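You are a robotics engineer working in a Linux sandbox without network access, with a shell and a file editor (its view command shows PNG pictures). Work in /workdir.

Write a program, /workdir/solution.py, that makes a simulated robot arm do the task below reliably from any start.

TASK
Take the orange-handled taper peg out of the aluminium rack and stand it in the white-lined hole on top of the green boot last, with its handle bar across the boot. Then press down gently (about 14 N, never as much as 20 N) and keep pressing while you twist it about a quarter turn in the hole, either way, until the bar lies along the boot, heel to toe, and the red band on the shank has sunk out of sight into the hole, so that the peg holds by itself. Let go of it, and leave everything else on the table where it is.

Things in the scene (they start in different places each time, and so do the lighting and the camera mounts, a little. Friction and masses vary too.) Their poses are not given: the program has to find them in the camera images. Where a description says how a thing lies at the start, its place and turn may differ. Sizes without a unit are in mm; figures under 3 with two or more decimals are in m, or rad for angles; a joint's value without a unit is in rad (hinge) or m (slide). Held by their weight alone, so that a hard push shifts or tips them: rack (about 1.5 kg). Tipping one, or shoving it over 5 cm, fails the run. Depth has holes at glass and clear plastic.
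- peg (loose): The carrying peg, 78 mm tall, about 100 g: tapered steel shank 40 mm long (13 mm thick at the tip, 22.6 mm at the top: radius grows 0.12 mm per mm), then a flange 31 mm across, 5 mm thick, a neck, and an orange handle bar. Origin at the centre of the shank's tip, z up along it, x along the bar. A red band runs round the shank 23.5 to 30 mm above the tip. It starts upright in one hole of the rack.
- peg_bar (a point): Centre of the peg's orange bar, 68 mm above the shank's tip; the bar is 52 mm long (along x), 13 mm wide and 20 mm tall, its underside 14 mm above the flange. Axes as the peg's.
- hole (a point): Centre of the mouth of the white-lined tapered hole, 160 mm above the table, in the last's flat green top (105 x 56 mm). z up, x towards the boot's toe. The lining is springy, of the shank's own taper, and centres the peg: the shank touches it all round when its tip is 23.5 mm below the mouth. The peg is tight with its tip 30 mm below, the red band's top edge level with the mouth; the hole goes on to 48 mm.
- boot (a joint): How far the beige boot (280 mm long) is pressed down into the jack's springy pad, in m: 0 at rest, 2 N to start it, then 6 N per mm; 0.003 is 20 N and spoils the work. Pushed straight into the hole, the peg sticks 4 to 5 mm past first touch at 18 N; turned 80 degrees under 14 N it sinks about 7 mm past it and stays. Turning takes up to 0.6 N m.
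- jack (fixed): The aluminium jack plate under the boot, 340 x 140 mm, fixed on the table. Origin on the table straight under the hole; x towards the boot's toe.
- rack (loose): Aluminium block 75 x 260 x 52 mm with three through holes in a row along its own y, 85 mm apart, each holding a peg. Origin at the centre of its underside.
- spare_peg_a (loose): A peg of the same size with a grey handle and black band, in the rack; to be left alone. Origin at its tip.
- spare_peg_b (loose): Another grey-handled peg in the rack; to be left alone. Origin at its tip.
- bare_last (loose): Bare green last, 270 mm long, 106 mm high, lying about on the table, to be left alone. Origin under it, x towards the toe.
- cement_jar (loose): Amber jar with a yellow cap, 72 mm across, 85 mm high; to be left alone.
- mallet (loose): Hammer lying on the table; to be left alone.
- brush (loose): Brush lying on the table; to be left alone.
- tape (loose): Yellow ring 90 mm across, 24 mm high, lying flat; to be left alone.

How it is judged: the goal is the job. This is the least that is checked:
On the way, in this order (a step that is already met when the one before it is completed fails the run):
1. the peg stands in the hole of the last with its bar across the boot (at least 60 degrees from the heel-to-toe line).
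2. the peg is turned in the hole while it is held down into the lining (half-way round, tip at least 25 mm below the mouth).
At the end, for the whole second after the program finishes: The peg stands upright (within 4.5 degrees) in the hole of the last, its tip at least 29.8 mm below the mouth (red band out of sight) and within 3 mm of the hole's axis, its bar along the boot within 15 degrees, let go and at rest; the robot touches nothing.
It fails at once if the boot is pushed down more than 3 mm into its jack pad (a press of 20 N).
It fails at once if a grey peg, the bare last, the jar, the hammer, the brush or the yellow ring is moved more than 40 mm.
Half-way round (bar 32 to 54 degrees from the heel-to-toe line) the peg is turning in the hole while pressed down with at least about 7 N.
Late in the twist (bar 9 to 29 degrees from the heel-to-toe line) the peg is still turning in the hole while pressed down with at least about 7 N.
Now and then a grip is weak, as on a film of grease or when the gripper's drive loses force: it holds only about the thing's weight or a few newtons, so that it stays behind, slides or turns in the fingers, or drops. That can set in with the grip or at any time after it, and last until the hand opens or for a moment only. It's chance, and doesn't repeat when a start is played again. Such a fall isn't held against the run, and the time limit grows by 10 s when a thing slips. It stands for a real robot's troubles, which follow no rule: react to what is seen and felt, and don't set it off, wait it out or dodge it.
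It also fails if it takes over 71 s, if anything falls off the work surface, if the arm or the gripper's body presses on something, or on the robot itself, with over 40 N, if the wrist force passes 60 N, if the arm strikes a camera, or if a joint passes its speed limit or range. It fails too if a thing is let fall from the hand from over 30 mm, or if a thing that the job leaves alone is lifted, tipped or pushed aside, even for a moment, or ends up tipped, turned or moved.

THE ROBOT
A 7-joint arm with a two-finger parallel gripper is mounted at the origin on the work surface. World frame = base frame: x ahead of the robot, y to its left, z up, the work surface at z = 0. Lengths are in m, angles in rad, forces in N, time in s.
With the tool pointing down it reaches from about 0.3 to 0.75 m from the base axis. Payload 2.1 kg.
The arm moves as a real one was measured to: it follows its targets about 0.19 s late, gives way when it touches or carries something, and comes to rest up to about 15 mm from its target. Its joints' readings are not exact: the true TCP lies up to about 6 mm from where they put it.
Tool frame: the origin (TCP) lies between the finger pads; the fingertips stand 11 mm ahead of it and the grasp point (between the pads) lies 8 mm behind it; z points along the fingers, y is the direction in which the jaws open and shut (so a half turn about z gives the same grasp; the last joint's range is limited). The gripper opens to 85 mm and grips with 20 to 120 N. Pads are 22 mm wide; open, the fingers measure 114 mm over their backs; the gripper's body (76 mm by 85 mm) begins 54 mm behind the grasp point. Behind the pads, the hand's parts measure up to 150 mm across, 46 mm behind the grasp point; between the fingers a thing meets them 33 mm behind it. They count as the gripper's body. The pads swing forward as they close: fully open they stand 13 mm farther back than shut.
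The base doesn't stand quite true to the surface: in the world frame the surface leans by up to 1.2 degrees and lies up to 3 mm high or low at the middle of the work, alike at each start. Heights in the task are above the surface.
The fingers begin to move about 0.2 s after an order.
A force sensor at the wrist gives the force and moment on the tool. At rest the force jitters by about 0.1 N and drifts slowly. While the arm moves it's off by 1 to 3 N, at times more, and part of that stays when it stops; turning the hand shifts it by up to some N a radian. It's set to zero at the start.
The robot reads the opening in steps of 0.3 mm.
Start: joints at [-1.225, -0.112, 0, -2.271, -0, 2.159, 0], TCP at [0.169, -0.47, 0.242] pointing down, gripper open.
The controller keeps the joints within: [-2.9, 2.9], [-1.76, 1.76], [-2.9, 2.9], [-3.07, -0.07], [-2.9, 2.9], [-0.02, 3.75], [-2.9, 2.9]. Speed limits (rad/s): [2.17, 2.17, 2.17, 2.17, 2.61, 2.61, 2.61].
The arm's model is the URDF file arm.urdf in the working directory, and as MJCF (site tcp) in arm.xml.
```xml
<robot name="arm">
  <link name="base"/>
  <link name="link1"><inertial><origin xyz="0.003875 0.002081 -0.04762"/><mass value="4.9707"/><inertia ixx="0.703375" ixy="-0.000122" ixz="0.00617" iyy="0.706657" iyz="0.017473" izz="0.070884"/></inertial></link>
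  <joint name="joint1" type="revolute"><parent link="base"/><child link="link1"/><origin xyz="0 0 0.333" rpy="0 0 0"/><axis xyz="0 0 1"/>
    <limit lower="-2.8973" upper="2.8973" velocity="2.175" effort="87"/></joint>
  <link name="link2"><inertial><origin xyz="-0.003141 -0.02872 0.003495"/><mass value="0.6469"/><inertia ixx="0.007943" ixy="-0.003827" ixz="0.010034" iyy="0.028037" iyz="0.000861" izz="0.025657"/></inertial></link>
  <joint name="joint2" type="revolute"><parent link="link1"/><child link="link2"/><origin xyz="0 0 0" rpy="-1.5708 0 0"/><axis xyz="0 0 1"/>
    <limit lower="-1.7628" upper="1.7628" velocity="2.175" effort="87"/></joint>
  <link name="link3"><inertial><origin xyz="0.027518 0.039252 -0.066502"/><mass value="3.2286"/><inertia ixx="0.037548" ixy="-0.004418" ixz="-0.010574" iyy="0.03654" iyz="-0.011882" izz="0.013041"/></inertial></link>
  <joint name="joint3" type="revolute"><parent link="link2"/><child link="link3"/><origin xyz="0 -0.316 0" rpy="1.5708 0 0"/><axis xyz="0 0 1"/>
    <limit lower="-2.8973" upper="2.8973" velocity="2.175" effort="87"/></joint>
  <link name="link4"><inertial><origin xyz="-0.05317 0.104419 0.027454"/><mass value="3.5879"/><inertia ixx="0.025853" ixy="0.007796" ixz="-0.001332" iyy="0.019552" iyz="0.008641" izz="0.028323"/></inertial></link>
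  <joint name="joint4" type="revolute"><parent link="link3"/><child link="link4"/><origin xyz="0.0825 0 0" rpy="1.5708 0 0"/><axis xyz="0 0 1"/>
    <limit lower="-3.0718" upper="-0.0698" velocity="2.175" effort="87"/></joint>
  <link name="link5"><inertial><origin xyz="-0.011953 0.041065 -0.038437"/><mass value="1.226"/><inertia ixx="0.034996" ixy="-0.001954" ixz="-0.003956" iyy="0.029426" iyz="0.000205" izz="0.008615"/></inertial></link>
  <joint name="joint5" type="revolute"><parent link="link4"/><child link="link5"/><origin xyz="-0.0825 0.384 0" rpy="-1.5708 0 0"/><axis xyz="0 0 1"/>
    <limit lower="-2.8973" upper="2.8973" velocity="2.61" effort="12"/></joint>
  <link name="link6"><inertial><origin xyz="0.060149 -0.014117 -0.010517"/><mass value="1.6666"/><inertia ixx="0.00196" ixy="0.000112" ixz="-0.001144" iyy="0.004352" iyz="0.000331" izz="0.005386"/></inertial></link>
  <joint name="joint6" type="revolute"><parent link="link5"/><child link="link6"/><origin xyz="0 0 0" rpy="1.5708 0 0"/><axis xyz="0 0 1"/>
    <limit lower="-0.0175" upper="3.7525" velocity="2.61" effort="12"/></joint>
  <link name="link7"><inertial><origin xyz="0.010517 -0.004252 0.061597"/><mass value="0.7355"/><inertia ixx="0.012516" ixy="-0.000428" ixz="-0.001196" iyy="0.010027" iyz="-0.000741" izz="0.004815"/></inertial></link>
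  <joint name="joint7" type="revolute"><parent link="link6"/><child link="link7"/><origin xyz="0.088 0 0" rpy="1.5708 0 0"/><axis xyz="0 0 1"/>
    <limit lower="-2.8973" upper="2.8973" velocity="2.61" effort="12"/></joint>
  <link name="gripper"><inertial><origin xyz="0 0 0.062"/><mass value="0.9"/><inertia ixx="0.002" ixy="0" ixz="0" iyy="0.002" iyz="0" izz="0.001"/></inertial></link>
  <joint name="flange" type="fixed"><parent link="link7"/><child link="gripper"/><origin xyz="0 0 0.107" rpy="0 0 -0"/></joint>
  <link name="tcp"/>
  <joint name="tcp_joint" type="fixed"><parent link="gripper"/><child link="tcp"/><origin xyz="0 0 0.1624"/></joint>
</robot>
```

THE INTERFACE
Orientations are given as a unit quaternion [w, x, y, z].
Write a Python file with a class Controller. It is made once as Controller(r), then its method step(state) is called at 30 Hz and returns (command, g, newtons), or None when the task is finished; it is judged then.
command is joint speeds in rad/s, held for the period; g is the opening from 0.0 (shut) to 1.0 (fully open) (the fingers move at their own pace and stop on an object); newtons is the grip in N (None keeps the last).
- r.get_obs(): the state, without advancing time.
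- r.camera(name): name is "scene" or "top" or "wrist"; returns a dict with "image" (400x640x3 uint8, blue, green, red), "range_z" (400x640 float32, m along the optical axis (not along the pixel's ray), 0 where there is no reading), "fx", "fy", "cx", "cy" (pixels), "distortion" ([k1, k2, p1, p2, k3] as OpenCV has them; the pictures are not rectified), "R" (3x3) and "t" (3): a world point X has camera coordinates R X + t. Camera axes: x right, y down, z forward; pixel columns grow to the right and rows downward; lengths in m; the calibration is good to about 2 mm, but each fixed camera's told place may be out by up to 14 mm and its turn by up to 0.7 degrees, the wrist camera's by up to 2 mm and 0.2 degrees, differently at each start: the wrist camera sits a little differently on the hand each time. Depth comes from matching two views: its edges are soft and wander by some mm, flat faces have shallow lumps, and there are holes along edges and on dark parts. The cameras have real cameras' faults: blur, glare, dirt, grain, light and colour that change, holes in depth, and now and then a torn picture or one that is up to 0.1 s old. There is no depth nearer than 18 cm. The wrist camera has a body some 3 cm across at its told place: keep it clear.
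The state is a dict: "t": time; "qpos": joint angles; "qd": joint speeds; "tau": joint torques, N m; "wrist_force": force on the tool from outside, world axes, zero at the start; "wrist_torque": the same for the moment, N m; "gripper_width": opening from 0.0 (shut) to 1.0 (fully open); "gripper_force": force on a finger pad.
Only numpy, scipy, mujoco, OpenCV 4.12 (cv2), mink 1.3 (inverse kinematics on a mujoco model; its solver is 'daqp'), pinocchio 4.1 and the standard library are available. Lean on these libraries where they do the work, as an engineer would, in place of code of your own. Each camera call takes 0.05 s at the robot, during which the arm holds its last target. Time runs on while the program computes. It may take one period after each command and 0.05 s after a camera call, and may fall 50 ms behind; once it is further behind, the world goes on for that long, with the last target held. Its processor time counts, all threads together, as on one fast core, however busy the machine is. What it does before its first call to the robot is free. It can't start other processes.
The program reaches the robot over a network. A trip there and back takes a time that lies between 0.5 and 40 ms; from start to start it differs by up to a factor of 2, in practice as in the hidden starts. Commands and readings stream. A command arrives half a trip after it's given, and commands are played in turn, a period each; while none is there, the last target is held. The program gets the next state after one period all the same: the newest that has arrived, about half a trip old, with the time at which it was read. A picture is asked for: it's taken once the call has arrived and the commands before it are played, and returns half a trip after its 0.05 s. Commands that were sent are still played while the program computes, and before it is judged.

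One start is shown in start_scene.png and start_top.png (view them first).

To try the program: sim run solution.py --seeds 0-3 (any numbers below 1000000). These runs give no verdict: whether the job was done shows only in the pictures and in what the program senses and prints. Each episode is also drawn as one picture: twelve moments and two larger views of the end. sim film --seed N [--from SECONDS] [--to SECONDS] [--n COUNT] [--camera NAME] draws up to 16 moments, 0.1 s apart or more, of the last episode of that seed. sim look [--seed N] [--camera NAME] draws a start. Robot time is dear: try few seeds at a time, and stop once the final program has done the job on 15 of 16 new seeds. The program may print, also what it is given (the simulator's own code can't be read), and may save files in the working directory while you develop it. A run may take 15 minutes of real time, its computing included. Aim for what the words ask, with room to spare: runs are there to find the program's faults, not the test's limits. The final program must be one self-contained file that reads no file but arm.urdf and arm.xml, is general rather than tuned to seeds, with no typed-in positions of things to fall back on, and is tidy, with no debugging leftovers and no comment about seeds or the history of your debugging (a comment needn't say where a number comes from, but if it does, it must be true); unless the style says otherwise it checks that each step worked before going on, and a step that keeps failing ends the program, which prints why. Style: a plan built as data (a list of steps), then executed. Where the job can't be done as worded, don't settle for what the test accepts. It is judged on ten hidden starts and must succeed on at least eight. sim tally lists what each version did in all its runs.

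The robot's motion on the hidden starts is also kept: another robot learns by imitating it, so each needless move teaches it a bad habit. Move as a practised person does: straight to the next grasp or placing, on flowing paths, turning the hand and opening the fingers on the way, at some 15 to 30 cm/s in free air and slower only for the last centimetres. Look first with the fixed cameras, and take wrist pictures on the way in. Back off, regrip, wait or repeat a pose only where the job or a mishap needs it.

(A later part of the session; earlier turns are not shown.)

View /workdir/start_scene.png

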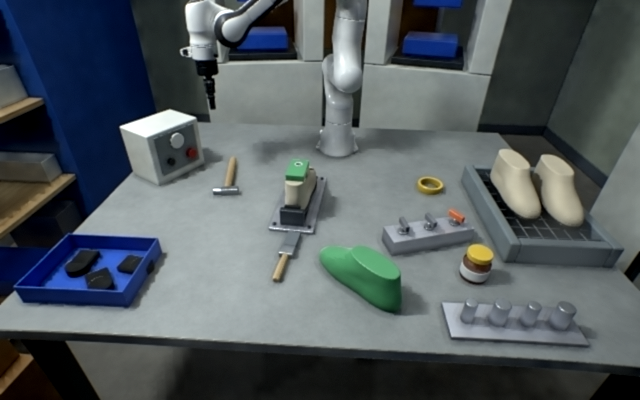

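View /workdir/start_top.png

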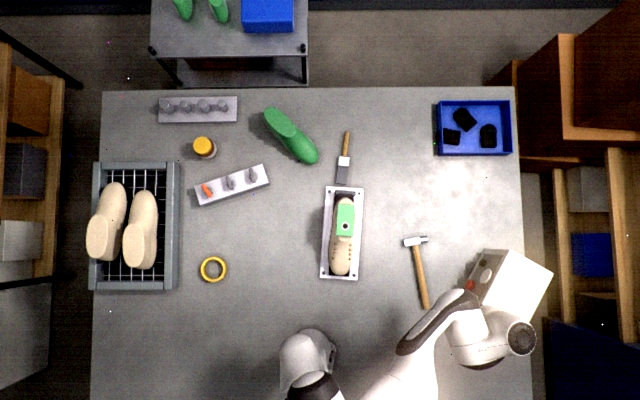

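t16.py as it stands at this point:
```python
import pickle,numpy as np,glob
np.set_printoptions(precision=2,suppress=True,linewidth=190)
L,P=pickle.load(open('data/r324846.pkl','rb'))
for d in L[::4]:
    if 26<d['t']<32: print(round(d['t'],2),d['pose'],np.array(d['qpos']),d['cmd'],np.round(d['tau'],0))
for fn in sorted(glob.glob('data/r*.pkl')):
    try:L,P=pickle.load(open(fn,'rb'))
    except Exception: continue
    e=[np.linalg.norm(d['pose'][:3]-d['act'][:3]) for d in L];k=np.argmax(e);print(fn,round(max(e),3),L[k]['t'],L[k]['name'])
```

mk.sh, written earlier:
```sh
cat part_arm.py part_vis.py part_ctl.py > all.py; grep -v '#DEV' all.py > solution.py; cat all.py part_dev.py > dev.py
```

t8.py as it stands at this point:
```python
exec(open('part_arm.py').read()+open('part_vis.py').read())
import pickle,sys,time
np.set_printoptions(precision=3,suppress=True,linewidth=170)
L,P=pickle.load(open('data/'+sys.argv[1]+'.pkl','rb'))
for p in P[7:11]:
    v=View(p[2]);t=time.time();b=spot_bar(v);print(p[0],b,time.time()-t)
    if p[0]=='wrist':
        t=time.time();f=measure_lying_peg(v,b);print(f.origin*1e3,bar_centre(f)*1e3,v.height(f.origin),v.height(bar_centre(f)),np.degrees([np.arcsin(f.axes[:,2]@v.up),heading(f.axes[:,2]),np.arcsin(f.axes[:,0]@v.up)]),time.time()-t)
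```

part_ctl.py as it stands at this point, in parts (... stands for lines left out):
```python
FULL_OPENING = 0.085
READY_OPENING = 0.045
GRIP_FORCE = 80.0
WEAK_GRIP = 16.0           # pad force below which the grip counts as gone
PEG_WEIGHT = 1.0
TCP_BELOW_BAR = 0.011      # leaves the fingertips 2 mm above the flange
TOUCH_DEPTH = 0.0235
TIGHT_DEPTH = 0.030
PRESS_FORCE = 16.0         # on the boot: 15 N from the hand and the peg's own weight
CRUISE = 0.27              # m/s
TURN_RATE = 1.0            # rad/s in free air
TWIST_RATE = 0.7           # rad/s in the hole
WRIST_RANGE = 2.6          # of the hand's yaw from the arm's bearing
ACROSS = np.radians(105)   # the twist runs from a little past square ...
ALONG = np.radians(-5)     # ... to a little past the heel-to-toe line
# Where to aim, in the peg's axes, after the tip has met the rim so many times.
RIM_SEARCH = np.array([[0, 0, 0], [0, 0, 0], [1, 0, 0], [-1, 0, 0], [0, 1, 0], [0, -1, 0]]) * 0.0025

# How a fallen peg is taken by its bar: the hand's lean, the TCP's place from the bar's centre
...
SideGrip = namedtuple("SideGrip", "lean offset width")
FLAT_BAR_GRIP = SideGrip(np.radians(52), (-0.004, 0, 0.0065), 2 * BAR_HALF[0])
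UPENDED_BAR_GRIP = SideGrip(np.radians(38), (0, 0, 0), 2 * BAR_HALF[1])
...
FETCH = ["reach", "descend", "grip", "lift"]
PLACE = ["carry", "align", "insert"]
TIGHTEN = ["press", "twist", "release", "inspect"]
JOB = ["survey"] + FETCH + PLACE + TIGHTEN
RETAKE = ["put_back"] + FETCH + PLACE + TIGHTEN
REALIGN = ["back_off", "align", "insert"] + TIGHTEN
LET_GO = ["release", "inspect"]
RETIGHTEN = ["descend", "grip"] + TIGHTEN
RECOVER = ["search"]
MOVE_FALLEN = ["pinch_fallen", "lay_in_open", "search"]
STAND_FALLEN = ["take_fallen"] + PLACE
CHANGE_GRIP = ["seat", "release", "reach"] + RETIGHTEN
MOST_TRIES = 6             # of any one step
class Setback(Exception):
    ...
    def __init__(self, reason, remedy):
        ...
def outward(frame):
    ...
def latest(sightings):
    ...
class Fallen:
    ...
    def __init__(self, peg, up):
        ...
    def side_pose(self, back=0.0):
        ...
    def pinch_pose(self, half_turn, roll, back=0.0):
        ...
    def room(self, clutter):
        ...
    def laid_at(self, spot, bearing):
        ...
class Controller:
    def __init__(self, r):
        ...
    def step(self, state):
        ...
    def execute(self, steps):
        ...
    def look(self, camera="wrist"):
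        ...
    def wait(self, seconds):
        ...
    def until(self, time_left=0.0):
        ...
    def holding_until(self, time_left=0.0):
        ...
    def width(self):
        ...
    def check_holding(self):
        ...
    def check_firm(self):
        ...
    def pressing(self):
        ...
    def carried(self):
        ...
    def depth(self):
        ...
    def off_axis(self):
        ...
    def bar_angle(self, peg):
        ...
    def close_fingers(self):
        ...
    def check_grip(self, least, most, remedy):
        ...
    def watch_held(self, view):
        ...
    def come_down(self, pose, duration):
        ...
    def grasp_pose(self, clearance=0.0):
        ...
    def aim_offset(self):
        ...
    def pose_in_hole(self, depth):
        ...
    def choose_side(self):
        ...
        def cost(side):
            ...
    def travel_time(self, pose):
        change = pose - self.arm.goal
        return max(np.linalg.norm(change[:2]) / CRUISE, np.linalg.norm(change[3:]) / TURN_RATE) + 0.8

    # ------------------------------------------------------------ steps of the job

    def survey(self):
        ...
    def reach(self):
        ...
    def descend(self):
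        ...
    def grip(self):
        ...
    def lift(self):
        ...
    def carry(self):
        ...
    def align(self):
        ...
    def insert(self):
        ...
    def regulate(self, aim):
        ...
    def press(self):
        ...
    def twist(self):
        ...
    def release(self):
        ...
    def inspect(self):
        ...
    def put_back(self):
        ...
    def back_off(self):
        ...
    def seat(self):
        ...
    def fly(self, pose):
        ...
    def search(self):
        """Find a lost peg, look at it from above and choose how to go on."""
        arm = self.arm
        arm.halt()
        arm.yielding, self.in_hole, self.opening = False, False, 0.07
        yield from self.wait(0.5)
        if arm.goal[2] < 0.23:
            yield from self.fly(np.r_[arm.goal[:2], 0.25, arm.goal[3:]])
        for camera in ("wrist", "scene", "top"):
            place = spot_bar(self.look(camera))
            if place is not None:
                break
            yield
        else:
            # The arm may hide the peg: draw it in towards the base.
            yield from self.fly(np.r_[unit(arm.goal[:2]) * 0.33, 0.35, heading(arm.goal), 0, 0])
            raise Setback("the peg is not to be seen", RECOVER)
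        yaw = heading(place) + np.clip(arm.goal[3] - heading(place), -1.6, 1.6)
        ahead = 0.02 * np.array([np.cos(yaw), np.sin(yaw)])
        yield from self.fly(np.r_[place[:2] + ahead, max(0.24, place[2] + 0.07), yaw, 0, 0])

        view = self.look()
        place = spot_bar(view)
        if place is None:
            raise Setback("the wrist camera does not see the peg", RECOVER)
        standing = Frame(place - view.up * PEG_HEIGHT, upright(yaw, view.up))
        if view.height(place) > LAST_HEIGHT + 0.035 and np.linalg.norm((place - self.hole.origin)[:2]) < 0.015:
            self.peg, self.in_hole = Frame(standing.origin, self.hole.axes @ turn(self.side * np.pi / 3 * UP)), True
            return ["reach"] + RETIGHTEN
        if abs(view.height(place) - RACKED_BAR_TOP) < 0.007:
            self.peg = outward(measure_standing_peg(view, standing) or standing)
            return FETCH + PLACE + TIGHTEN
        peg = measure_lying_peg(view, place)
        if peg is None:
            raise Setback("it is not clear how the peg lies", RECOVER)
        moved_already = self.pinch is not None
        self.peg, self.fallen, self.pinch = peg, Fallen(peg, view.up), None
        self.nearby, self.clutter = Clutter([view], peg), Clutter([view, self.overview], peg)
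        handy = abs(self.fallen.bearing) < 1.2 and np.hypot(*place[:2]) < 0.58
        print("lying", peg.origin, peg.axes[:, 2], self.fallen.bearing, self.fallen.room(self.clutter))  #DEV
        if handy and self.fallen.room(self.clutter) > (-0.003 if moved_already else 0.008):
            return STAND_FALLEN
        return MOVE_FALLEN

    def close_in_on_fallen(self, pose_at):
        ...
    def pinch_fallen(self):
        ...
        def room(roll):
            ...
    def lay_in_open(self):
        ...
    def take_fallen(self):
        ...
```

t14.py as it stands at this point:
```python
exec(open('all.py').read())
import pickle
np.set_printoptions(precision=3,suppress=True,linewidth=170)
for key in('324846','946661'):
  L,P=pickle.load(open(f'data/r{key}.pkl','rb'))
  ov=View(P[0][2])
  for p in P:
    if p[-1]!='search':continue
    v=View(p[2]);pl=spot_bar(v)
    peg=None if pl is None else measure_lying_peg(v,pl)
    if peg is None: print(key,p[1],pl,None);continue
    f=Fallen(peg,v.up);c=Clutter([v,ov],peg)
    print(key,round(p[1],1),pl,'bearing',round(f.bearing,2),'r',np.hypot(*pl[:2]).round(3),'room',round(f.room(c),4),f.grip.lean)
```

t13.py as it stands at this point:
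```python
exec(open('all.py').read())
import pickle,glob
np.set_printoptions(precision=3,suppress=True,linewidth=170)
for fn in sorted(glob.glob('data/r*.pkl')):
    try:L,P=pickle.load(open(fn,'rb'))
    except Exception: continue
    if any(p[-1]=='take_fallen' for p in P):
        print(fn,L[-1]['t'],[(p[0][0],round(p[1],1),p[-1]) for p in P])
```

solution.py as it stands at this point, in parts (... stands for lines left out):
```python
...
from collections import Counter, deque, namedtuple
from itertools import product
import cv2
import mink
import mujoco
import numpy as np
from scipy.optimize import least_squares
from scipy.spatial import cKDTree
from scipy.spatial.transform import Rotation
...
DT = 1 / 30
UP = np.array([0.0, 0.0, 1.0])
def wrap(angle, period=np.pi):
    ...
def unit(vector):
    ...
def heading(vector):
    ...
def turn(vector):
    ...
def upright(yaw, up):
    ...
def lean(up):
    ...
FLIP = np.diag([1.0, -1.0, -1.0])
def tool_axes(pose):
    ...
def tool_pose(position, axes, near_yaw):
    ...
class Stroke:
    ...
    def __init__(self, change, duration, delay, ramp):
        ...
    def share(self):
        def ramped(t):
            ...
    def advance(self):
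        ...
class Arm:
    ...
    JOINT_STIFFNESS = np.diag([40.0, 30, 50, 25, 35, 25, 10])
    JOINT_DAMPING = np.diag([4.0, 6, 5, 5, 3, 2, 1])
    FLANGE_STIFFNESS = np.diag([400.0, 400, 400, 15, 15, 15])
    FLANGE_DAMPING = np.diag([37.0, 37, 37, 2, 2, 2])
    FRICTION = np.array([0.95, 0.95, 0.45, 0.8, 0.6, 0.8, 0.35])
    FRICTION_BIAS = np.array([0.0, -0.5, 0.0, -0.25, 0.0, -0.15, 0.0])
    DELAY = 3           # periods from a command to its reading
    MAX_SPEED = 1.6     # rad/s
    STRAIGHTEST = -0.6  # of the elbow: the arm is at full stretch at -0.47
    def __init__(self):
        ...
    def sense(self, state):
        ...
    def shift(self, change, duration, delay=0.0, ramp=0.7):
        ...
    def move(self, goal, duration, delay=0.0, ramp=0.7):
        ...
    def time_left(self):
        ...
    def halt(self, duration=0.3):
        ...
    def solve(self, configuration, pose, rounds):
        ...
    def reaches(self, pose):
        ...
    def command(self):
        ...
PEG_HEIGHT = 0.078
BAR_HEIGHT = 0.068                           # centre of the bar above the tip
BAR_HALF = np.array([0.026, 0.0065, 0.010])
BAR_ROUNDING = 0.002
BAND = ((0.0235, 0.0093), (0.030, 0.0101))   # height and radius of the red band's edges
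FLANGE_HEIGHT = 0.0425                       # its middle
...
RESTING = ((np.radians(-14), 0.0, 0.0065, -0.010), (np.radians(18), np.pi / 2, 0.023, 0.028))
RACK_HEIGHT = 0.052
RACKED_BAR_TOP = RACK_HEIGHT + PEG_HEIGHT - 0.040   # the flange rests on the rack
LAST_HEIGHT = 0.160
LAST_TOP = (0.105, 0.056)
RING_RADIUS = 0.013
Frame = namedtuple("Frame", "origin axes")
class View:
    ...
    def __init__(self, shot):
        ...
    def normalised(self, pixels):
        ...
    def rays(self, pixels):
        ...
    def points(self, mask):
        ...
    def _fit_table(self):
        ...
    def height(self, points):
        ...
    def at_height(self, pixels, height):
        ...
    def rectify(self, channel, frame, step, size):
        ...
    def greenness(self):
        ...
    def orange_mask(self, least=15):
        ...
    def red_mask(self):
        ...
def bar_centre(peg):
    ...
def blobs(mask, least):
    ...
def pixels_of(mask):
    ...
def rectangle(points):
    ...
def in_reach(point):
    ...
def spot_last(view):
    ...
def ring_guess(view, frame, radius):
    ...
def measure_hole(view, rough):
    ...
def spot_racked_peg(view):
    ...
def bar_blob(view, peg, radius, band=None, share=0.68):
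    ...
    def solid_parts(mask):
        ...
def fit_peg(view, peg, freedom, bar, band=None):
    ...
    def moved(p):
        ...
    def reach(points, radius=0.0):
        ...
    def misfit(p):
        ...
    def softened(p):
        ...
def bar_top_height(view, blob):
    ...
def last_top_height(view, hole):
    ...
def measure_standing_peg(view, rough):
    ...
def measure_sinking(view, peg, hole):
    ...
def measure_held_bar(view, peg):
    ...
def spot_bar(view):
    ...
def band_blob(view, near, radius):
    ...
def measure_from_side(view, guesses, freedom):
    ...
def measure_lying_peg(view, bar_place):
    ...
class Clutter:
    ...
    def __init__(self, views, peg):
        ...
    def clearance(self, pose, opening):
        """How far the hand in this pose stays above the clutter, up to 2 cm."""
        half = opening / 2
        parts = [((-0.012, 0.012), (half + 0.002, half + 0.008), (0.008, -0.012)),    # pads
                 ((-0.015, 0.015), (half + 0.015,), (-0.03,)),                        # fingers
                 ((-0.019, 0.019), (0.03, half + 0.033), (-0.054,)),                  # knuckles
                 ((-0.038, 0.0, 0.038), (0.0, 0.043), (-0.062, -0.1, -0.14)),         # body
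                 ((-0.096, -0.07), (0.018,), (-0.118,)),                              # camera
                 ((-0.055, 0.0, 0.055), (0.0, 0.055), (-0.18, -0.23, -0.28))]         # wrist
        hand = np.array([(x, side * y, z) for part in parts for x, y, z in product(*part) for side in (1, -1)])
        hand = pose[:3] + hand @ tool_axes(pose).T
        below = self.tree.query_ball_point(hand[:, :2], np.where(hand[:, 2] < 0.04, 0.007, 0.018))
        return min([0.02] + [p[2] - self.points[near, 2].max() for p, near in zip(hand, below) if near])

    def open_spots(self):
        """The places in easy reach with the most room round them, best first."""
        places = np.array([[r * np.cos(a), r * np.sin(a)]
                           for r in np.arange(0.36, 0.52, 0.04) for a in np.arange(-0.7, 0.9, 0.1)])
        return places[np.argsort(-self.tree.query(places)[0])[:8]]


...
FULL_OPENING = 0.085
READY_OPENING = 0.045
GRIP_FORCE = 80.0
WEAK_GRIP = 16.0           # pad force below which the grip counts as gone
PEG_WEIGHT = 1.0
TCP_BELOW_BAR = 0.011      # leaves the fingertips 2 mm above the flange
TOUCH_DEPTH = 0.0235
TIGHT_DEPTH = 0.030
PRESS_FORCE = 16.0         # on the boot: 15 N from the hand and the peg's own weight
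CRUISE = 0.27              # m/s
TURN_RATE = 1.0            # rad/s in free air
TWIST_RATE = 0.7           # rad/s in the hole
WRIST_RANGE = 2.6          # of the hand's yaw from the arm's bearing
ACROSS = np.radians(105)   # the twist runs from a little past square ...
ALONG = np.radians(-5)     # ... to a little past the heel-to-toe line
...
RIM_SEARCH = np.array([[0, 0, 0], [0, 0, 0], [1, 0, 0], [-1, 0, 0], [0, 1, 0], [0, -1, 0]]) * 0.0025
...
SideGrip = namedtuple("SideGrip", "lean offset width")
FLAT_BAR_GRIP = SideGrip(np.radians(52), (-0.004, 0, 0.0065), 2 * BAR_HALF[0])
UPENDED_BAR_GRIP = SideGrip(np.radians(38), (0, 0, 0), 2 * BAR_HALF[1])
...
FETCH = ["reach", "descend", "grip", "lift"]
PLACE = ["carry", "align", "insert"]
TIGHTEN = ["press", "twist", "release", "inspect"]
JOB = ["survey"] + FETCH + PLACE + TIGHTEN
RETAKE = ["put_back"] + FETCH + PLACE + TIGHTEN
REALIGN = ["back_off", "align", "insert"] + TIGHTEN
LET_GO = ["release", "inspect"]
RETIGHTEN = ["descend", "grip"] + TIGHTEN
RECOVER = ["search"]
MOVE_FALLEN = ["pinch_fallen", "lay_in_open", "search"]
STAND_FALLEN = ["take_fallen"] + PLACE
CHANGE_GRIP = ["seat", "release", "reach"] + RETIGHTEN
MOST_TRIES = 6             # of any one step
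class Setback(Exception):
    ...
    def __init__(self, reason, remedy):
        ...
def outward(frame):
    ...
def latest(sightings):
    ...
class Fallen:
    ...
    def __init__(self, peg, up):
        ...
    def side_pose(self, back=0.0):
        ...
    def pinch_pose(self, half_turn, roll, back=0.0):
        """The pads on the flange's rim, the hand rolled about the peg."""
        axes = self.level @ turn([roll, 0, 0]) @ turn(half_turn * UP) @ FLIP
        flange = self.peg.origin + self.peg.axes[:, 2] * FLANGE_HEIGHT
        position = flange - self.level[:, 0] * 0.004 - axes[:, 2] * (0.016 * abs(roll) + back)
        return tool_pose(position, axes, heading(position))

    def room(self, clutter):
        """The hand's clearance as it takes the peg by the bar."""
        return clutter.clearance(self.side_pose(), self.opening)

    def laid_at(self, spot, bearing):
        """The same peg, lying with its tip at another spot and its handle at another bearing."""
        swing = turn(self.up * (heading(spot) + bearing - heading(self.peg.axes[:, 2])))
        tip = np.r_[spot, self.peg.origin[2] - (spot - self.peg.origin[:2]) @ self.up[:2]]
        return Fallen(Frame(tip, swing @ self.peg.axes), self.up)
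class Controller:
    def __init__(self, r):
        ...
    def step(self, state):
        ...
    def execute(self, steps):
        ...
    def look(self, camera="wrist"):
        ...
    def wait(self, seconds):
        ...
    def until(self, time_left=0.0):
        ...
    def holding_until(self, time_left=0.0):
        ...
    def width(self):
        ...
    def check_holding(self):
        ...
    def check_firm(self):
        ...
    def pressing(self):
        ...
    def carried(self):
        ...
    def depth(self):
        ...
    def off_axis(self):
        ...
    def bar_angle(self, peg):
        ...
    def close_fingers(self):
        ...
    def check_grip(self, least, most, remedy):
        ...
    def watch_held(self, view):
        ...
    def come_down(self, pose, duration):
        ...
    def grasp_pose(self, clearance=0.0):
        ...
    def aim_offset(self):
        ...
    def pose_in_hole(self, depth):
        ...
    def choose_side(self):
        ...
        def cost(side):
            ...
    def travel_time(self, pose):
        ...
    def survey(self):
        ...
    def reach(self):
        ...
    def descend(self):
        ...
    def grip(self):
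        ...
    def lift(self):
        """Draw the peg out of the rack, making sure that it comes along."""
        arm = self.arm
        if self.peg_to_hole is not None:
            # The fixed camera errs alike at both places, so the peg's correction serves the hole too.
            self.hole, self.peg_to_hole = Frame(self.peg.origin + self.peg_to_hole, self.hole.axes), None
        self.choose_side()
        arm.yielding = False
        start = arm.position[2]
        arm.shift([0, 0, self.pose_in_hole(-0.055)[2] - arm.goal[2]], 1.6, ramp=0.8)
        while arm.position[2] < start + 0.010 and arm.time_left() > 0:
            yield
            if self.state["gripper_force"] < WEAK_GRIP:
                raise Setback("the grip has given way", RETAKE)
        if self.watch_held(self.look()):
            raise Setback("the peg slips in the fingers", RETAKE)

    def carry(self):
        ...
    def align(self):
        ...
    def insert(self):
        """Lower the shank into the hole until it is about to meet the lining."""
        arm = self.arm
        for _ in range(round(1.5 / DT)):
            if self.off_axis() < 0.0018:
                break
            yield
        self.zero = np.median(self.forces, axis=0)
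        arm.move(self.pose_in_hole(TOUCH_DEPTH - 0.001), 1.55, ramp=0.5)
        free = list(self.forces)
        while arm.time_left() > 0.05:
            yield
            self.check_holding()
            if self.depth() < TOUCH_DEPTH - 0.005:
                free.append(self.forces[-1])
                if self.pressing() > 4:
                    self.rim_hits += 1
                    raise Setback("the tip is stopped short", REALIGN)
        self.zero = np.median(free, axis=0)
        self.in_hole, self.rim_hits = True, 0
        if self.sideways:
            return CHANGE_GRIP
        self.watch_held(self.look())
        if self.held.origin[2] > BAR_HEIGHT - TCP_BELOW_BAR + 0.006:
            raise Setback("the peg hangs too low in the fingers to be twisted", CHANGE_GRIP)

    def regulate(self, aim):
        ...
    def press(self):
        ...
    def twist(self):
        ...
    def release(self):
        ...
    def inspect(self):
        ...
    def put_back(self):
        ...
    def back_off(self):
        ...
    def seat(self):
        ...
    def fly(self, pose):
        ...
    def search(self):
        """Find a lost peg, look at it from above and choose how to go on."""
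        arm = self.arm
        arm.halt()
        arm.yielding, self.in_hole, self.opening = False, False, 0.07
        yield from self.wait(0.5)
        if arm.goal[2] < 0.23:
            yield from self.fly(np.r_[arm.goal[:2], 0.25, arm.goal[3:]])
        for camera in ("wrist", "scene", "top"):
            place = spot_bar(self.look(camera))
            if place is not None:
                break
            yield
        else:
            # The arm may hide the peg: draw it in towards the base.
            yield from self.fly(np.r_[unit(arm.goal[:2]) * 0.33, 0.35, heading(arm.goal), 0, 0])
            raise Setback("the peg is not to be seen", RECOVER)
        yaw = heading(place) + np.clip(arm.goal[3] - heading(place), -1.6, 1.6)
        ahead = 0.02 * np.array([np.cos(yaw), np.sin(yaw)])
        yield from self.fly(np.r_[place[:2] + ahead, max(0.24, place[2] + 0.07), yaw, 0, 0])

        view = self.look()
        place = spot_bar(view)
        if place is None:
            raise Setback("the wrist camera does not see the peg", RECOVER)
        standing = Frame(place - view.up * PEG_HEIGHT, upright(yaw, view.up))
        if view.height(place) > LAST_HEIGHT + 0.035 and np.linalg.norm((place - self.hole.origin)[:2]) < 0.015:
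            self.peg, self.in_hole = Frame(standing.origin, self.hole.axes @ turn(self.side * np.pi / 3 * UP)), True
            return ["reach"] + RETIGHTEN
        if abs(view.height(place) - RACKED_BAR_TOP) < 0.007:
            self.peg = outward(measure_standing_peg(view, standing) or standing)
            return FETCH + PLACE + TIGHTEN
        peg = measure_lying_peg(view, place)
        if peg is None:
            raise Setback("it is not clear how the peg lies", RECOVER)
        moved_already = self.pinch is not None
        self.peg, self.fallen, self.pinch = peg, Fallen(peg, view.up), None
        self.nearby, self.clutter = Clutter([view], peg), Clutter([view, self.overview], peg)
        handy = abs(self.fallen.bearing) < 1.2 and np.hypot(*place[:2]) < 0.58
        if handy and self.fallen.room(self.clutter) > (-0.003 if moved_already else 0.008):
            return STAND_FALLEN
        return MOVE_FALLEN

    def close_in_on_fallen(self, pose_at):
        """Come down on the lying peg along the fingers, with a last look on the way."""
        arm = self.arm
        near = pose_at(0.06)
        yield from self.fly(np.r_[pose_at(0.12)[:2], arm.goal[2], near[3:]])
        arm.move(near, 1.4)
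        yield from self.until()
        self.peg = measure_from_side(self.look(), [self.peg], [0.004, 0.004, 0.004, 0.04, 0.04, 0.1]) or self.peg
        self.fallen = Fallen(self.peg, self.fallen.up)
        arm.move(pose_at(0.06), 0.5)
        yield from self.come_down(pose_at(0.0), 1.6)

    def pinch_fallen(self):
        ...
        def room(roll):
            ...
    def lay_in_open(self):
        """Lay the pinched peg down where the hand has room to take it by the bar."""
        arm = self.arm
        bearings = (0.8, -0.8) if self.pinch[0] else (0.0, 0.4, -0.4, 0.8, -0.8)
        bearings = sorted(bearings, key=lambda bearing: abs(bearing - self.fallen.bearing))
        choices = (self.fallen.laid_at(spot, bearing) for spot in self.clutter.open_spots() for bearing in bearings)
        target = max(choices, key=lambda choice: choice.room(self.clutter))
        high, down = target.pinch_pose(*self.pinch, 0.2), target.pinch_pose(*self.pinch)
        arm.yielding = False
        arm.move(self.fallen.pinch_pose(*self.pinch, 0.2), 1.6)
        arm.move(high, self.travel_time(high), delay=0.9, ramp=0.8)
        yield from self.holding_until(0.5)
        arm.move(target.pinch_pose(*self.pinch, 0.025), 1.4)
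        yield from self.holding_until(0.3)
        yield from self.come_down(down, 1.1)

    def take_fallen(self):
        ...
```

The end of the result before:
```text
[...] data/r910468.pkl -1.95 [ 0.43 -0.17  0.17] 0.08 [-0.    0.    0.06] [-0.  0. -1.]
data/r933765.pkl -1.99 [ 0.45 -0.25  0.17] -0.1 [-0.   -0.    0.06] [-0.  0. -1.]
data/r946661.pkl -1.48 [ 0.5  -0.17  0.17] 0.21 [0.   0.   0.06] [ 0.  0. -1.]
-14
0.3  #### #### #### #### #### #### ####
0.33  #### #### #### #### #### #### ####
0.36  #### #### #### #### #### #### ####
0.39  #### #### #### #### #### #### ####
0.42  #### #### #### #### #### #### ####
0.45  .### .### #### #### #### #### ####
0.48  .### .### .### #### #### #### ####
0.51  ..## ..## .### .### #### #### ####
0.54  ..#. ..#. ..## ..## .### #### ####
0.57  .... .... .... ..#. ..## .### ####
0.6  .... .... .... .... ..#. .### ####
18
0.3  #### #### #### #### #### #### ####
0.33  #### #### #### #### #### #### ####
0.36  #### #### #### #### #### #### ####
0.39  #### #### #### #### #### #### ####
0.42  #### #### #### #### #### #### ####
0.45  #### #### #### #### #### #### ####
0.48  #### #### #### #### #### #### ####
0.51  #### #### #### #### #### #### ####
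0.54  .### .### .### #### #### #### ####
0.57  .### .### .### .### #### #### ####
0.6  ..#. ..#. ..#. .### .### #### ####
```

```bash
cd /workdir && python - <<'E'
def sub(fn,*pairs):
    s=open(fn).read()
    for a,b in pairs:
        assert s.count(a)==1,a
        s=s.replace(a,b)
    open(fn,'w').write(s)
sub('part_vis.py',
("                 ((-0.055, 0.0, 0.055), (0.0, 0.055), (-0.18, -0.23, -0.28))]         # wrist\n",
 "                 ((-0.09, 0.0, 0.09), (0.0, 0.03, 0.06), (-0.16, -0.2, -0.24, -0.28))]   # wrist\n"),
("np.arange(0.36, 0.52, 0.04)","np.arange(0.33, 0.5, 0.04)"),
("[0])[:8]]","[0])[:12]]"))
sub('part_ctl.py',
('''    def room(self, clutter):
        """The hand's clearance as it takes the peg by the bar."""
        return clutter.clearance(self.side_pose(), self.opening)
''','''    def room(self, clutter, arm):
        """The hand's clearance as it takes the peg by the bar; none if the arm cannot get there."""
        near = self.side_pose(0.06)
        if not (arm.reaches(near) and arm.reaches(np.r_[near[:2], 0.26, near[3:]])):
            return -np.inf
        return min(clutter.clearance(pose, self.opening) for pose in (near, self.side_pose()))
'''),
('''        handy = abs(self.fallen.bearing) < 1.2 and np.hypot(*place[:2]) < 0.58
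''','''        room = self.fallen.room(self.clutter, arm)
'''),
("self.fallen.bearing, self.fallen.room(self.clutter))","self.fallen.bearing, room)"),
("if handy and self.fallen.room(self.clutter) > (","if abs(self.fallen.bearing) < 1.2 and room > ("),
("np.r_[pose_at(0.12)[:2], arm.goal[2], near[3:]]","np.r_[near[:2], arm.goal[2], near[3:]]"),
("choice.room(self.clutter))","choice.room(self.clutter, arm))"),
('''        self.watch_held(self.look())
        if self.held.origin[2] >''','''        if self.held.origin[2] >'''))
E
sh mk.sh; sed -n '/parts = \[((-0.012/,/# wrist/p' solution.py; cat > t18.py <<'E'
exec(open('all.py').read())
import pickle,time,glob
np.set_printoptions(precision=3,suppress=True,linewidth=170)
a=Arm()
for key in('324846','946661'):
  L,P=pickle.load(open(f'data/r{key}.pkl','rb'))
  ov=View(P[0][2])
  print('err after grasp',max((np.linalg.norm(d['pose'][:3]-d['act'][:3]).round(3),d['t']) for d in L if d['t']>33))
  for p in P:
    if p[-1]!='search':continue
    v=View(p[2]);pl=spot_bar(v)
    peg=None if pl is None else measure_lying_peg(v,pl)
    if peg is None: continue
    f=Fallen(peg,v.up);c=Clutter([v,ov],peg)
    print(key,round(p[1],1),pl,'bearing',round(f.bearing,2),'room',f.room(c,a),[round(c.clearance(f.side_pose(b),f.opening),3) for b in (0,.06)])
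    if key=='324846': flat=f
    else: upend=f
for fn in sorted(glob.glob('data/r*.pkl')):
    L,P=pickle.load(open(fn,'rb'));ov=View(P[0][2]);s=fn
    if P[0][0]!='top':continue
    for f in(flat,upend):
        c=Clutter([ov],f.peg);t=time.time()
        for bs in((.8,-.8),(0,.4,-.4,.8,-.8)):
            r=[f.laid_at(sp,b).room(c,a) for sp in c.open_spots() for b in bs]
            s+=f' {max(r):.3f} n={np.sum(np.array(r)>.015)}'
        s+=f' ({time.time()-t:.2f}s)'
    print(s)
E
python t18.py | grep -v side
```

```text
        parts = [((-0.012, 0.012), (half + 0.002, half + 0.008), (0.008, -0.012)),    # pads
                 ((-0.015, 0.015), (half + 0.015,), (-0.03,)),                        # fingers
                 ((-0.019, 0.019), (0.03, half + 0.033), (-0.054,)),                  # knuckles
                 ((-0.038, 0.0, 0.038), (0.0, 0.043), (-0.062, -0.1, -0.14)),         # body
                 ((-0.096, -0.07), (0.018,), (-0.118,)),                              # camera
                 ((-0.09, 0.0, 0.09), (0.0, 0.03, 0.06), (-0.16, -0.2, -0.24, -0.28))]   # wrist
err after grasp (np.float64(0.175), 35.0833)
324846 8.3 [0.326 0.045 0.023] bearing -2.57 room -inf [0.02, 0.02]
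324846 9.5 [0.325 0.047 0.023] bearing -2.58 room -inf [0.02, 0.02]
324846 24.2 [0.53  0.208 0.025] bearing 0.77 room -inf [np.float64(0.019), np.float64(0.007)]
324846 25.9 [0.53  0.206 0.025] bearing 0.78 room -inf [np.float64(-0.02), np.float64(-0.007)]
err after grasp (np.float64(0.021), 36.075)
946661 9.2 [ 0.502 -0.05   0.058] bearing -1.24 room -0.1079846102907543 [np.float64(-0.108), np.float64(-0.072)]
946661 21.8 [0.462 0.128 0.06 ] bearing 0.82 room 0.02 [0.02, 0.02]
946661 22.8 [0.463 0.129 0.06 ] bearing 0.83 room 0.007793475808135442 [np.float64(0.008), 0.02]
data/r264671.pkl 0.020 n=10 0.020 n=16 (0.27s) 0.020 n=20 0.020 n=47 (0.31s)
data/r276423.pkl 0.011 n=0 0.020 n=5 (0.29s) 0.020 n=7 0.020 n=27 (0.29s)
data/r279825.pkl 0.020 n=8 0.020 n=18 (0.29s) 0.020 n=16 0.020 n=42 (0.28s)
data/r324846.pkl 0.020 n=14 0.020 n=27 (0.25s) 0.020 n=18 0.020 n=44 (0.26s)
data/r435200.pkl 0.020 n=7 0.020 n=8 (0.25s) 0.020 n=15 0.020 n=41 (0.27s)
data/r455891.pkl 0.020 n=5 0.020 n=9 (0.29s) 0.020 n=17 0.020 n=35 (0.32s)
data/r529892.pkl 0.020 n=15 0.020 n=41 (0.31s) 0.020 n=21 0.020 n=55 (0.30s)
data/r552867.pkl 0.020 n=5 0.020 n=11 (0.30s) 0.020 n=20 0.020 n=50 (0.31s)
data/r616765.pkl 0.020 n=1 0.020 n=1 (0.35s) 0.020 n=9 0.020 n=25 (0.35s)
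data/r635288.pkl 0.020 n=9 0.020 n=18 (0.29s) 0.020 n=10 0.020 n=32 (0.32s)
data/r645495.pkl 0.020 n=6 0.020 n=9 (0.31s) 0.020 n=15 0.020 n=31 (0.34s)
data/r910468.pkl 0.020 n=2 0.020 n=8 (0.34s) 0.020 n=14 0.020 n=38 (0.32s)
data/r933765.pkl 0.020 n=8 0.020 n=9 (0.26s) 0.020 n=21 0.020 n=45 (0.26s)
data/r946661.pkl 0.020 n=3 0.020 n=5 (0.28s) 0.020 n=12 0.020 n=29 (0.37s)
```

```bash
cd /workdir && python - <<'E'
def sub(fn,*pairs):
    s=open(fn).read()
    for a,b in pairs:
        assert s.count(a)==1,a
        s=s.replace(a,b)
    open(fn,'w').write(s)
sub('part_vis.py',("(0.0, 0.03, 0.06), (-0.16, -0.2, -0.24, -0.28))]   # wrist","(0.0, 0.03, 0.06), (-0.16, -0.2, -0.25))]      # wrist"))
sub('part_ctl.py',
('''        change = pose - self.arm.goal
        return max(np.linalg.norm(change[:2]) / CRUISE, np.linalg.norm(change[3:]) / TURN_RATE) + 0.8
''','''        change = pose - self.arm.goal
        wrist = change[:3] - WRIST_BEHIND * (tool_axes(pose) - tool_axes(self.arm.goal))[:, 2]
        distance = max(np.linalg.norm(change[:2]), np.linalg.norm(wrist[:2]))
        return max(distance / CRUISE, np.linalg.norm(change[3:]) / TURN_RATE) + 0.8
'''),
("WRIST_RANGE = 2.6 ","WRIST_BEHIND = 0.27        # the TCP; the wrist swings wide when the hand changes its lean\nWRIST_RANGE = 2.6 "))
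E
sed -i 's/^WRIST_BEHIND = 0.27 .*/TCP_TO_WRIST = 0.27        # the wrist swings wide when the hand changes its lean/; s/WRIST_BEHIND/TCP_TO_WRIST/' part_ctl.py
sh mk.sh; python t18.py | grep -E "^324846|^946661"; (cat dev.py exp.py; echo DROP=32) > dev2.py; sim run dev2.py --seeds 1 | grep -v -E "^    (held|hole|peg|side)"
```

```text
324846 8.3 [0.326 0.045 0.023] bearing -2.57 room -inf [0.02, 0.02]
324846 9.5 [0.325 0.047 0.023] bearing -2.58 room -inf [0.02, 0.02]
324846 24.2 [0.53  0.208 0.025] bearing 0.77 room -inf [0.02, np.float64(0.007)]
324846 25.9 [0.53  0.206 0.025] bearing 0.78 room -inf [np.float64(-0.02), np.float64(-0.007)]
946661 9.2 [ 0.502 -0.05   0.058] bearing -1.24 room -0.1079846102907543 [np.float64(-0.108), np.float64(-0.072)]
946661 21.8 [0.462 0.128 0.06 ] bearing 0.82 room 0.02 [0.02, 0.02]
946661 22.8 [0.463 0.129 0.06 ] bearing 0.83 room 0.007793475808135442 [np.float64(0.008), 0.02]
seed 1: ran (52.23 s, 0.05 s of it while the program computed)
  peaks (forces smoothed over 0.04 s; joint_speed as a share of its limit): {'wrist_N': 15.67, 'joint_speed': 0.62}
  printed:
    8.1 s, carry: the peg has left the fingers.
    lying [0.38430734 0.03834751 0.03241178] [-0.24360359 -0.93761371 -0.24806818] -1.9244428214497327 -0.04991171241691299
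    lying [0.45021849 0.04095797 0.03283436] [ 0.73202571 -0.63929117 -0.23546796] -0.8086003344137369 0.02
    Done at 50.8 s: tip 30.6 mm below the mouth, bar 5 degrees off the boot's line.
    log 324846
seed 1 drawn, picture: /workdir/pics/film_57_1.png
1 run
```

```bash
cd /workdir && sim tally | tail -2; python t16.py | grep 324846; (cat dev.py exp.py; echo DROP=26) > dev2.py; sim run dev2.py --seeds 3 | grep -v -E "^    (held|hole|peg|side)"; sim tally | tail -1
```

View /workdir/pics/film_57_1.png

```text
version 20, dev2.py: 1 runs, on seeds 1; peak wrist force 16 N, highest fall 148 mm, largest shift of a thing to be left alone 0 mm
The program as it stands hasn't run.
data/r324846.pkl 0.034 2.2833 reach
seed 3: ran (52.59 s, 0.06 s of it while the program computed)
  peaks (forces smoothed over 0.04 s; joint_speed as a share of its limit): {'wrist_N': 15.53, 'joint_speed': 0.63}
  printed:
    7.6 s, carry: the peg has left the fingers.
    lying [0.44953305 0.00157588 0.03299172] [-0.93986729 -0.21779177 -0.26308977] -2.9173911106703247 -inf
    lying [0.23496008 0.23403325 0.03225678] [ 0.97963942 -0.02338827 -0.19939809] -0.8072917741060257 0.02
    Done at 51.2 s: tip 30.1 mm below the mouth, bar 5 degrees off the boot's line.
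    log 910468
seed 3 drawn, picture: /workdir/pics/film_58_3.png
1 run
The program as it stands hasn't run.
```

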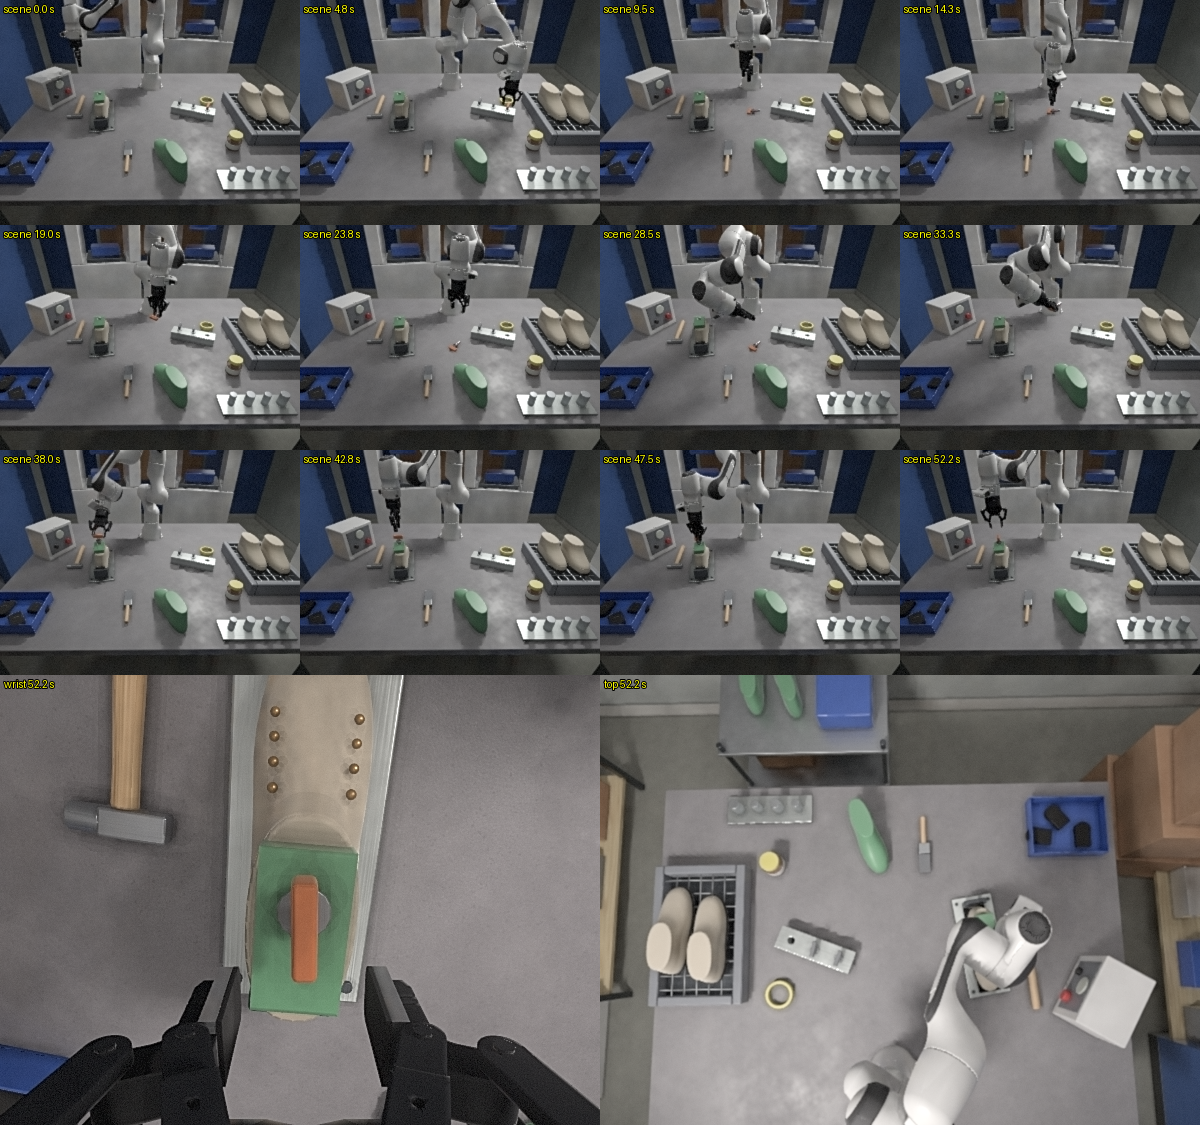

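```bash
cd /workdir && sim tally | tail -3; python t16.py | grep 910468; awk 'length>120' solution.py | wc -l; for s in 300-303 304-307; do sim run solution.py --seeds $s | grep -v -E "drawn|printed"; done
```

```text
version 20, dev2.py: 1 runs, on seeds 1; peak wrist force 16 N, highest fall 148 mm, largest shift of a thing to be left alone 0 mm
version 21, dev2.py: 1 runs, on seeds 3; peak wrist force 16 N, highest fall 179 mm, largest shift of a thing to be left alone 0 mm
The program as it stands hasn't run.
data/r910468.pkl 0.04 35.8083 align
0
seed 300: ran (18.42 s)
  peaks (forces smoothed over 0.04 s; joint_speed as a share of its limit): {'wrist_N': 15.52, 'joint_speed': 0.38}
    Done at 17.1 s: tip 30.5 mm below the mouth, bar 5 degrees off the boot's line.
seed 301: ran (18.96 s)
  peaks (forces smoothed over 0.04 s; joint_speed as a share of its limit): {'wrist_N': 15.02, 'joint_speed': 0.37}
    Done at 17.6 s: tip 30.2 mm below the mouth, bar 5 degrees off the boot's line.
seed 302: ran (18.16 s)
  peaks (forces smoothed over 0.04 s; joint_speed as a share of its limit): {'wrist_N': 15.37, 'joint_speed': 0.58}
    Done at 16.8 s: tip 30.6 mm below the mouth, bar 4 degrees off the boot's line.
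seed 303: ran (17.77 s)
  peaks (forces smoothed over 0.04 s; joint_speed as a share of its limit): {'wrist_N': 15.03, 'joint_speed': 0.32}
    Done at 16.4 s: tip 30.6 mm below the mouth, bar 4 degrees off the boot's line.
4 run
seed 304: ran (18.69 s)
  peaks (forces smoothed over 0.04 s; joint_speed as a share of its limit): {'wrist_N': 15.56, 'joint_speed': 0.6}
    Done at 17.3 s: tip 30.3 mm below the mouth, bar 4 degrees off the boot's line.
seed 305: ran (18.36 s)
  peaks (forces smoothed over 0.04 s; joint_speed as a share of its limit): {'wrist_N': 15.07, 'joint_speed': 0.52}
    Done at 17.0 s: tip 30.4 mm below the mouth, bar 4 degrees off the boot's line.
seed 306: ran (18.46 s)
  peaks (forces smoothed over 0.04 s; joint_speed as a share of its limit): {'wrist_N': 15.77, 'joint_speed': 0.29}
    Done at 17.1 s: tip 30.7 mm below the mouth, bar 4 degrees off the boot's line.
seed 307: ran (18.76 s)
  peaks (forces smoothed over 0.04 s; joint_speed as a share of its limit): {'wrist_N': 15.62, 'joint_speed': 0.32}
    Done at 17.4 s: tip 30.3 mm below the mouth, bar 5 degrees off the boot's line.
4 run
```

```bash
cd /workdir && for s in 308-311 312-315; do sim run solution.py --seeds $s | grep -v -E "drawn|printed"; done; sim tally | tail -2; python - <<'E'
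import cv2,numpy as np,glob
fs=[glob.glob(f'pics/film_*_{s}.png')[0] for s in range(300,316)]
e=[cv2.putText(cv2.imread(f)[750:1050,150:450].copy(),f[-7:-4],(5,20),0,.7,(0,255,255),2) for f in fs]
cv2.imwrite('m.png',np.vstack([np.hstack(e[k:k+4]) for k in range(0,16,4)]))
E
grep -n -i -E "seed|#DEV|debug|print\(" solution.py
```

View /workdir/m.png

```text
seed 308: ran (19.77 s)
  peaks (forces smoothed over 0.04 s; joint_speed as a share of its limit): {'wrist_N': 15.48, 'joint_speed': 0.37}
    Done at 18.4 s: tip 30.9 mm below the mouth, bar 4 degrees off the boot's line.
seed 309: ran (19.06 s)
  peaks (forces smoothed over 0.04 s; joint_speed as a share of its limit): {'wrist_N': 15.56, 'joint_speed': 0.33}
    Done at 17.7 s: tip 30.5 mm below the mouth, bar 4 degrees off the boot's line.
seed 310: ran (19.92 s)
  peaks (forces smoothed over 0.04 s; joint_speed as a share of its limit): {'wrist_N': 15.13, 'joint_speed': 0.37}
    Done at 18.6 s: tip 30.4 mm below the mouth, bar 4 degrees off the boot's line.
seed 311: ran (19.09 s)
  peaks (forces smoothed over 0.04 s; joint_speed as a share of its limit): {'wrist_N': 15.52, 'joint_speed': 0.36}
    Done at 17.7 s: tip 30.4 mm below the mouth, bar 5 degrees off the boot's line.
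4 run
seed 312: ran (19.57 s)
  peaks (forces smoothed over 0.04 s; joint_speed as a share of its limit): {'wrist_N': 14.51, 'joint_speed': 0.33}
    Done at 18.2 s: tip 30.5 mm below the mouth, bar 3 degrees off the boot's line.
seed 313: ran (19.37 s)
  peaks (forces smoothed over 0.04 s; joint_speed as a share of its limit): {'wrist_N': 15.31, 'joint_speed': 0.55}
    Done at 18.0 s: tip 30.7 mm below the mouth, bar 5 degrees off the boot's line.
seed 314: ran (18.56 s)
  peaks (forces smoothed over 0.04 s; joint_speed as a share of its limit): {'wrist_N': 14.42, 'joint_speed': 0.48}
    Done at 17.2 s: tip 30.8 mm below the mouth, bar 3 degrees off the boot's line.
seed 315: ran (24.67 s)
  peaks (forces smoothed over 0.04 s; joint_speed as a share of its limit): {'wrist_N': 15.58, 'joint_speed': 0.35}
    9.9 s, align: the peg has slid in the fingers
    11.8 s, insert: the peg hangs too low in the fingers to be twisted.
    Done at 23.3 s: tip 30.4 mm below the mouth, bar 4 degrees off the boot's line.
4 run
version 21, dev2.py: 1 runs, on seeds 3; peak wrist force 16 N, highest fall 179 mm, largest shift of a thing to be left alone 0 mm
version 22, solution.py as it stands: 16 runs, on seeds 300-315; peak wrist force 16 N, highest fall 0 mm, largest shift of a thing to be left alone 0 mm
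802:                print(f"{self.state['t']:.1f} s, {trouble}")
805:            print(f"Giving up: {trouble}")
1040:                print(f"{self.state['t']:.1f} s, align: the peg has slid in the fingers")
1161:        print(f"Done at {self.state['t']:.1f} s: {report}.")
```

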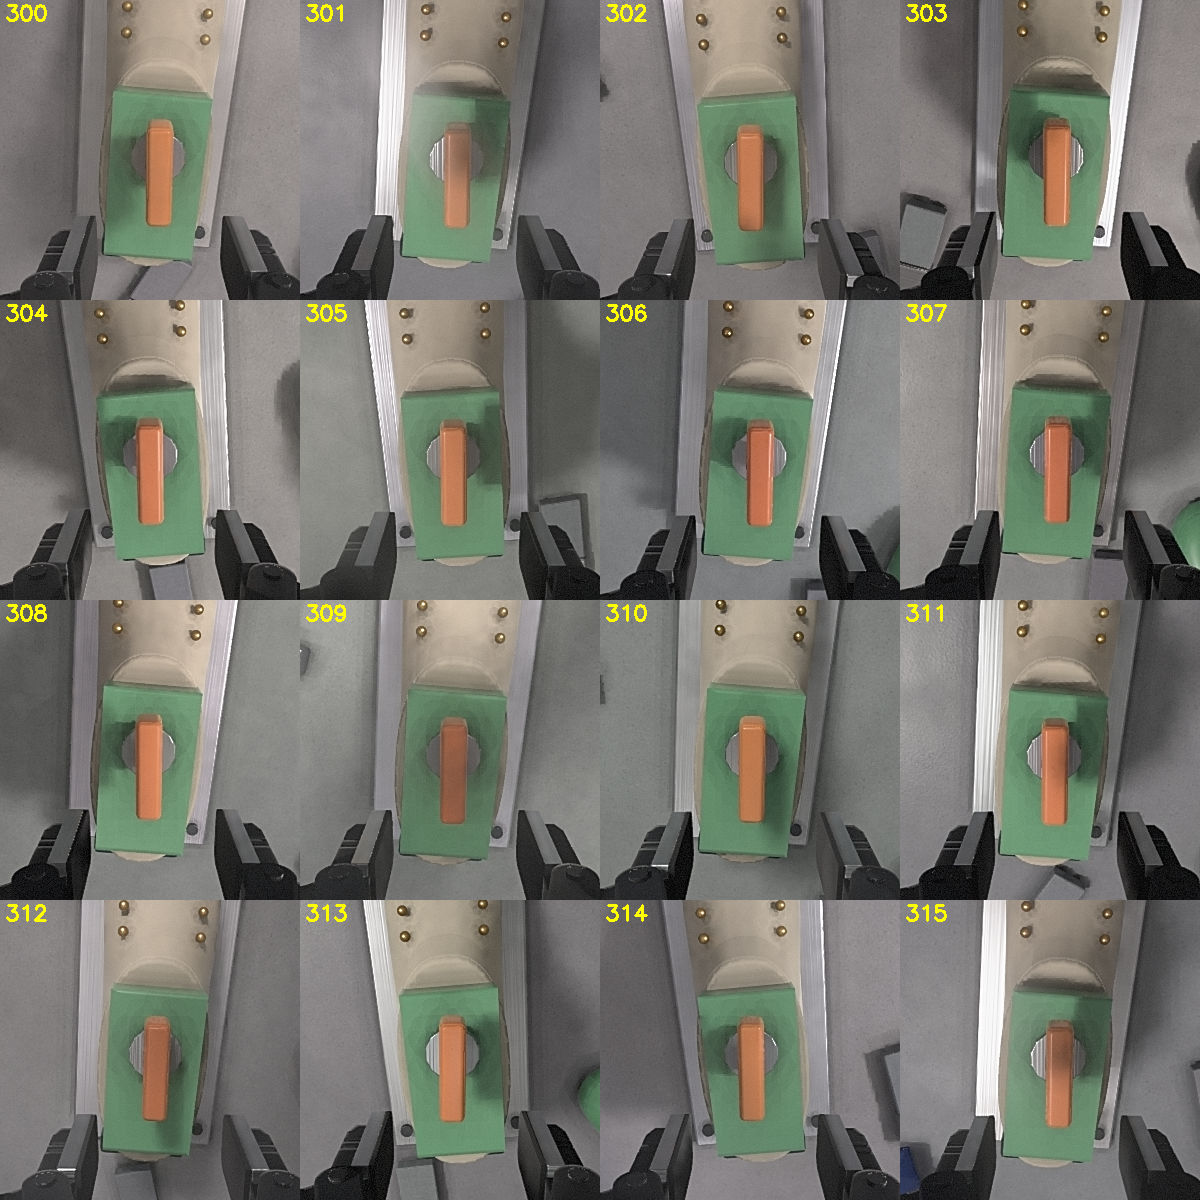

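```bash
cd /workdir && sim film --seed 315 --from 6 --to 13.5 --n 12 --camera wrist
```

```text
picture: /workdir/pics/part_6_315.png
```

View /workdir/pics/part_6_315.png

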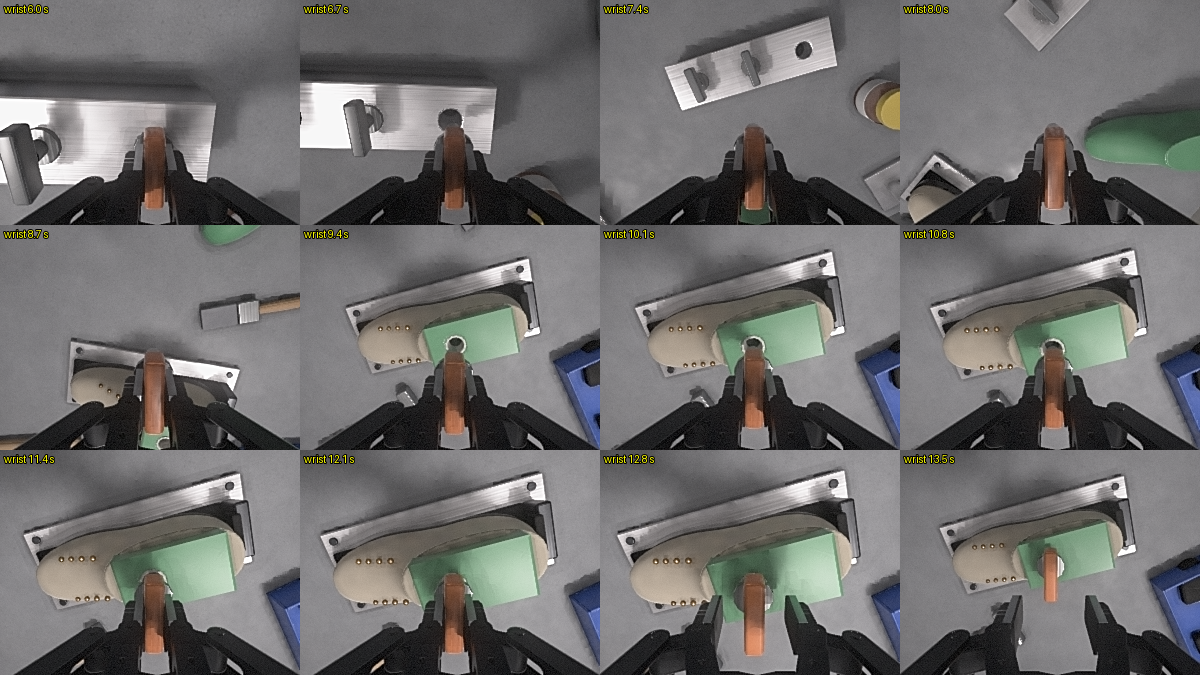

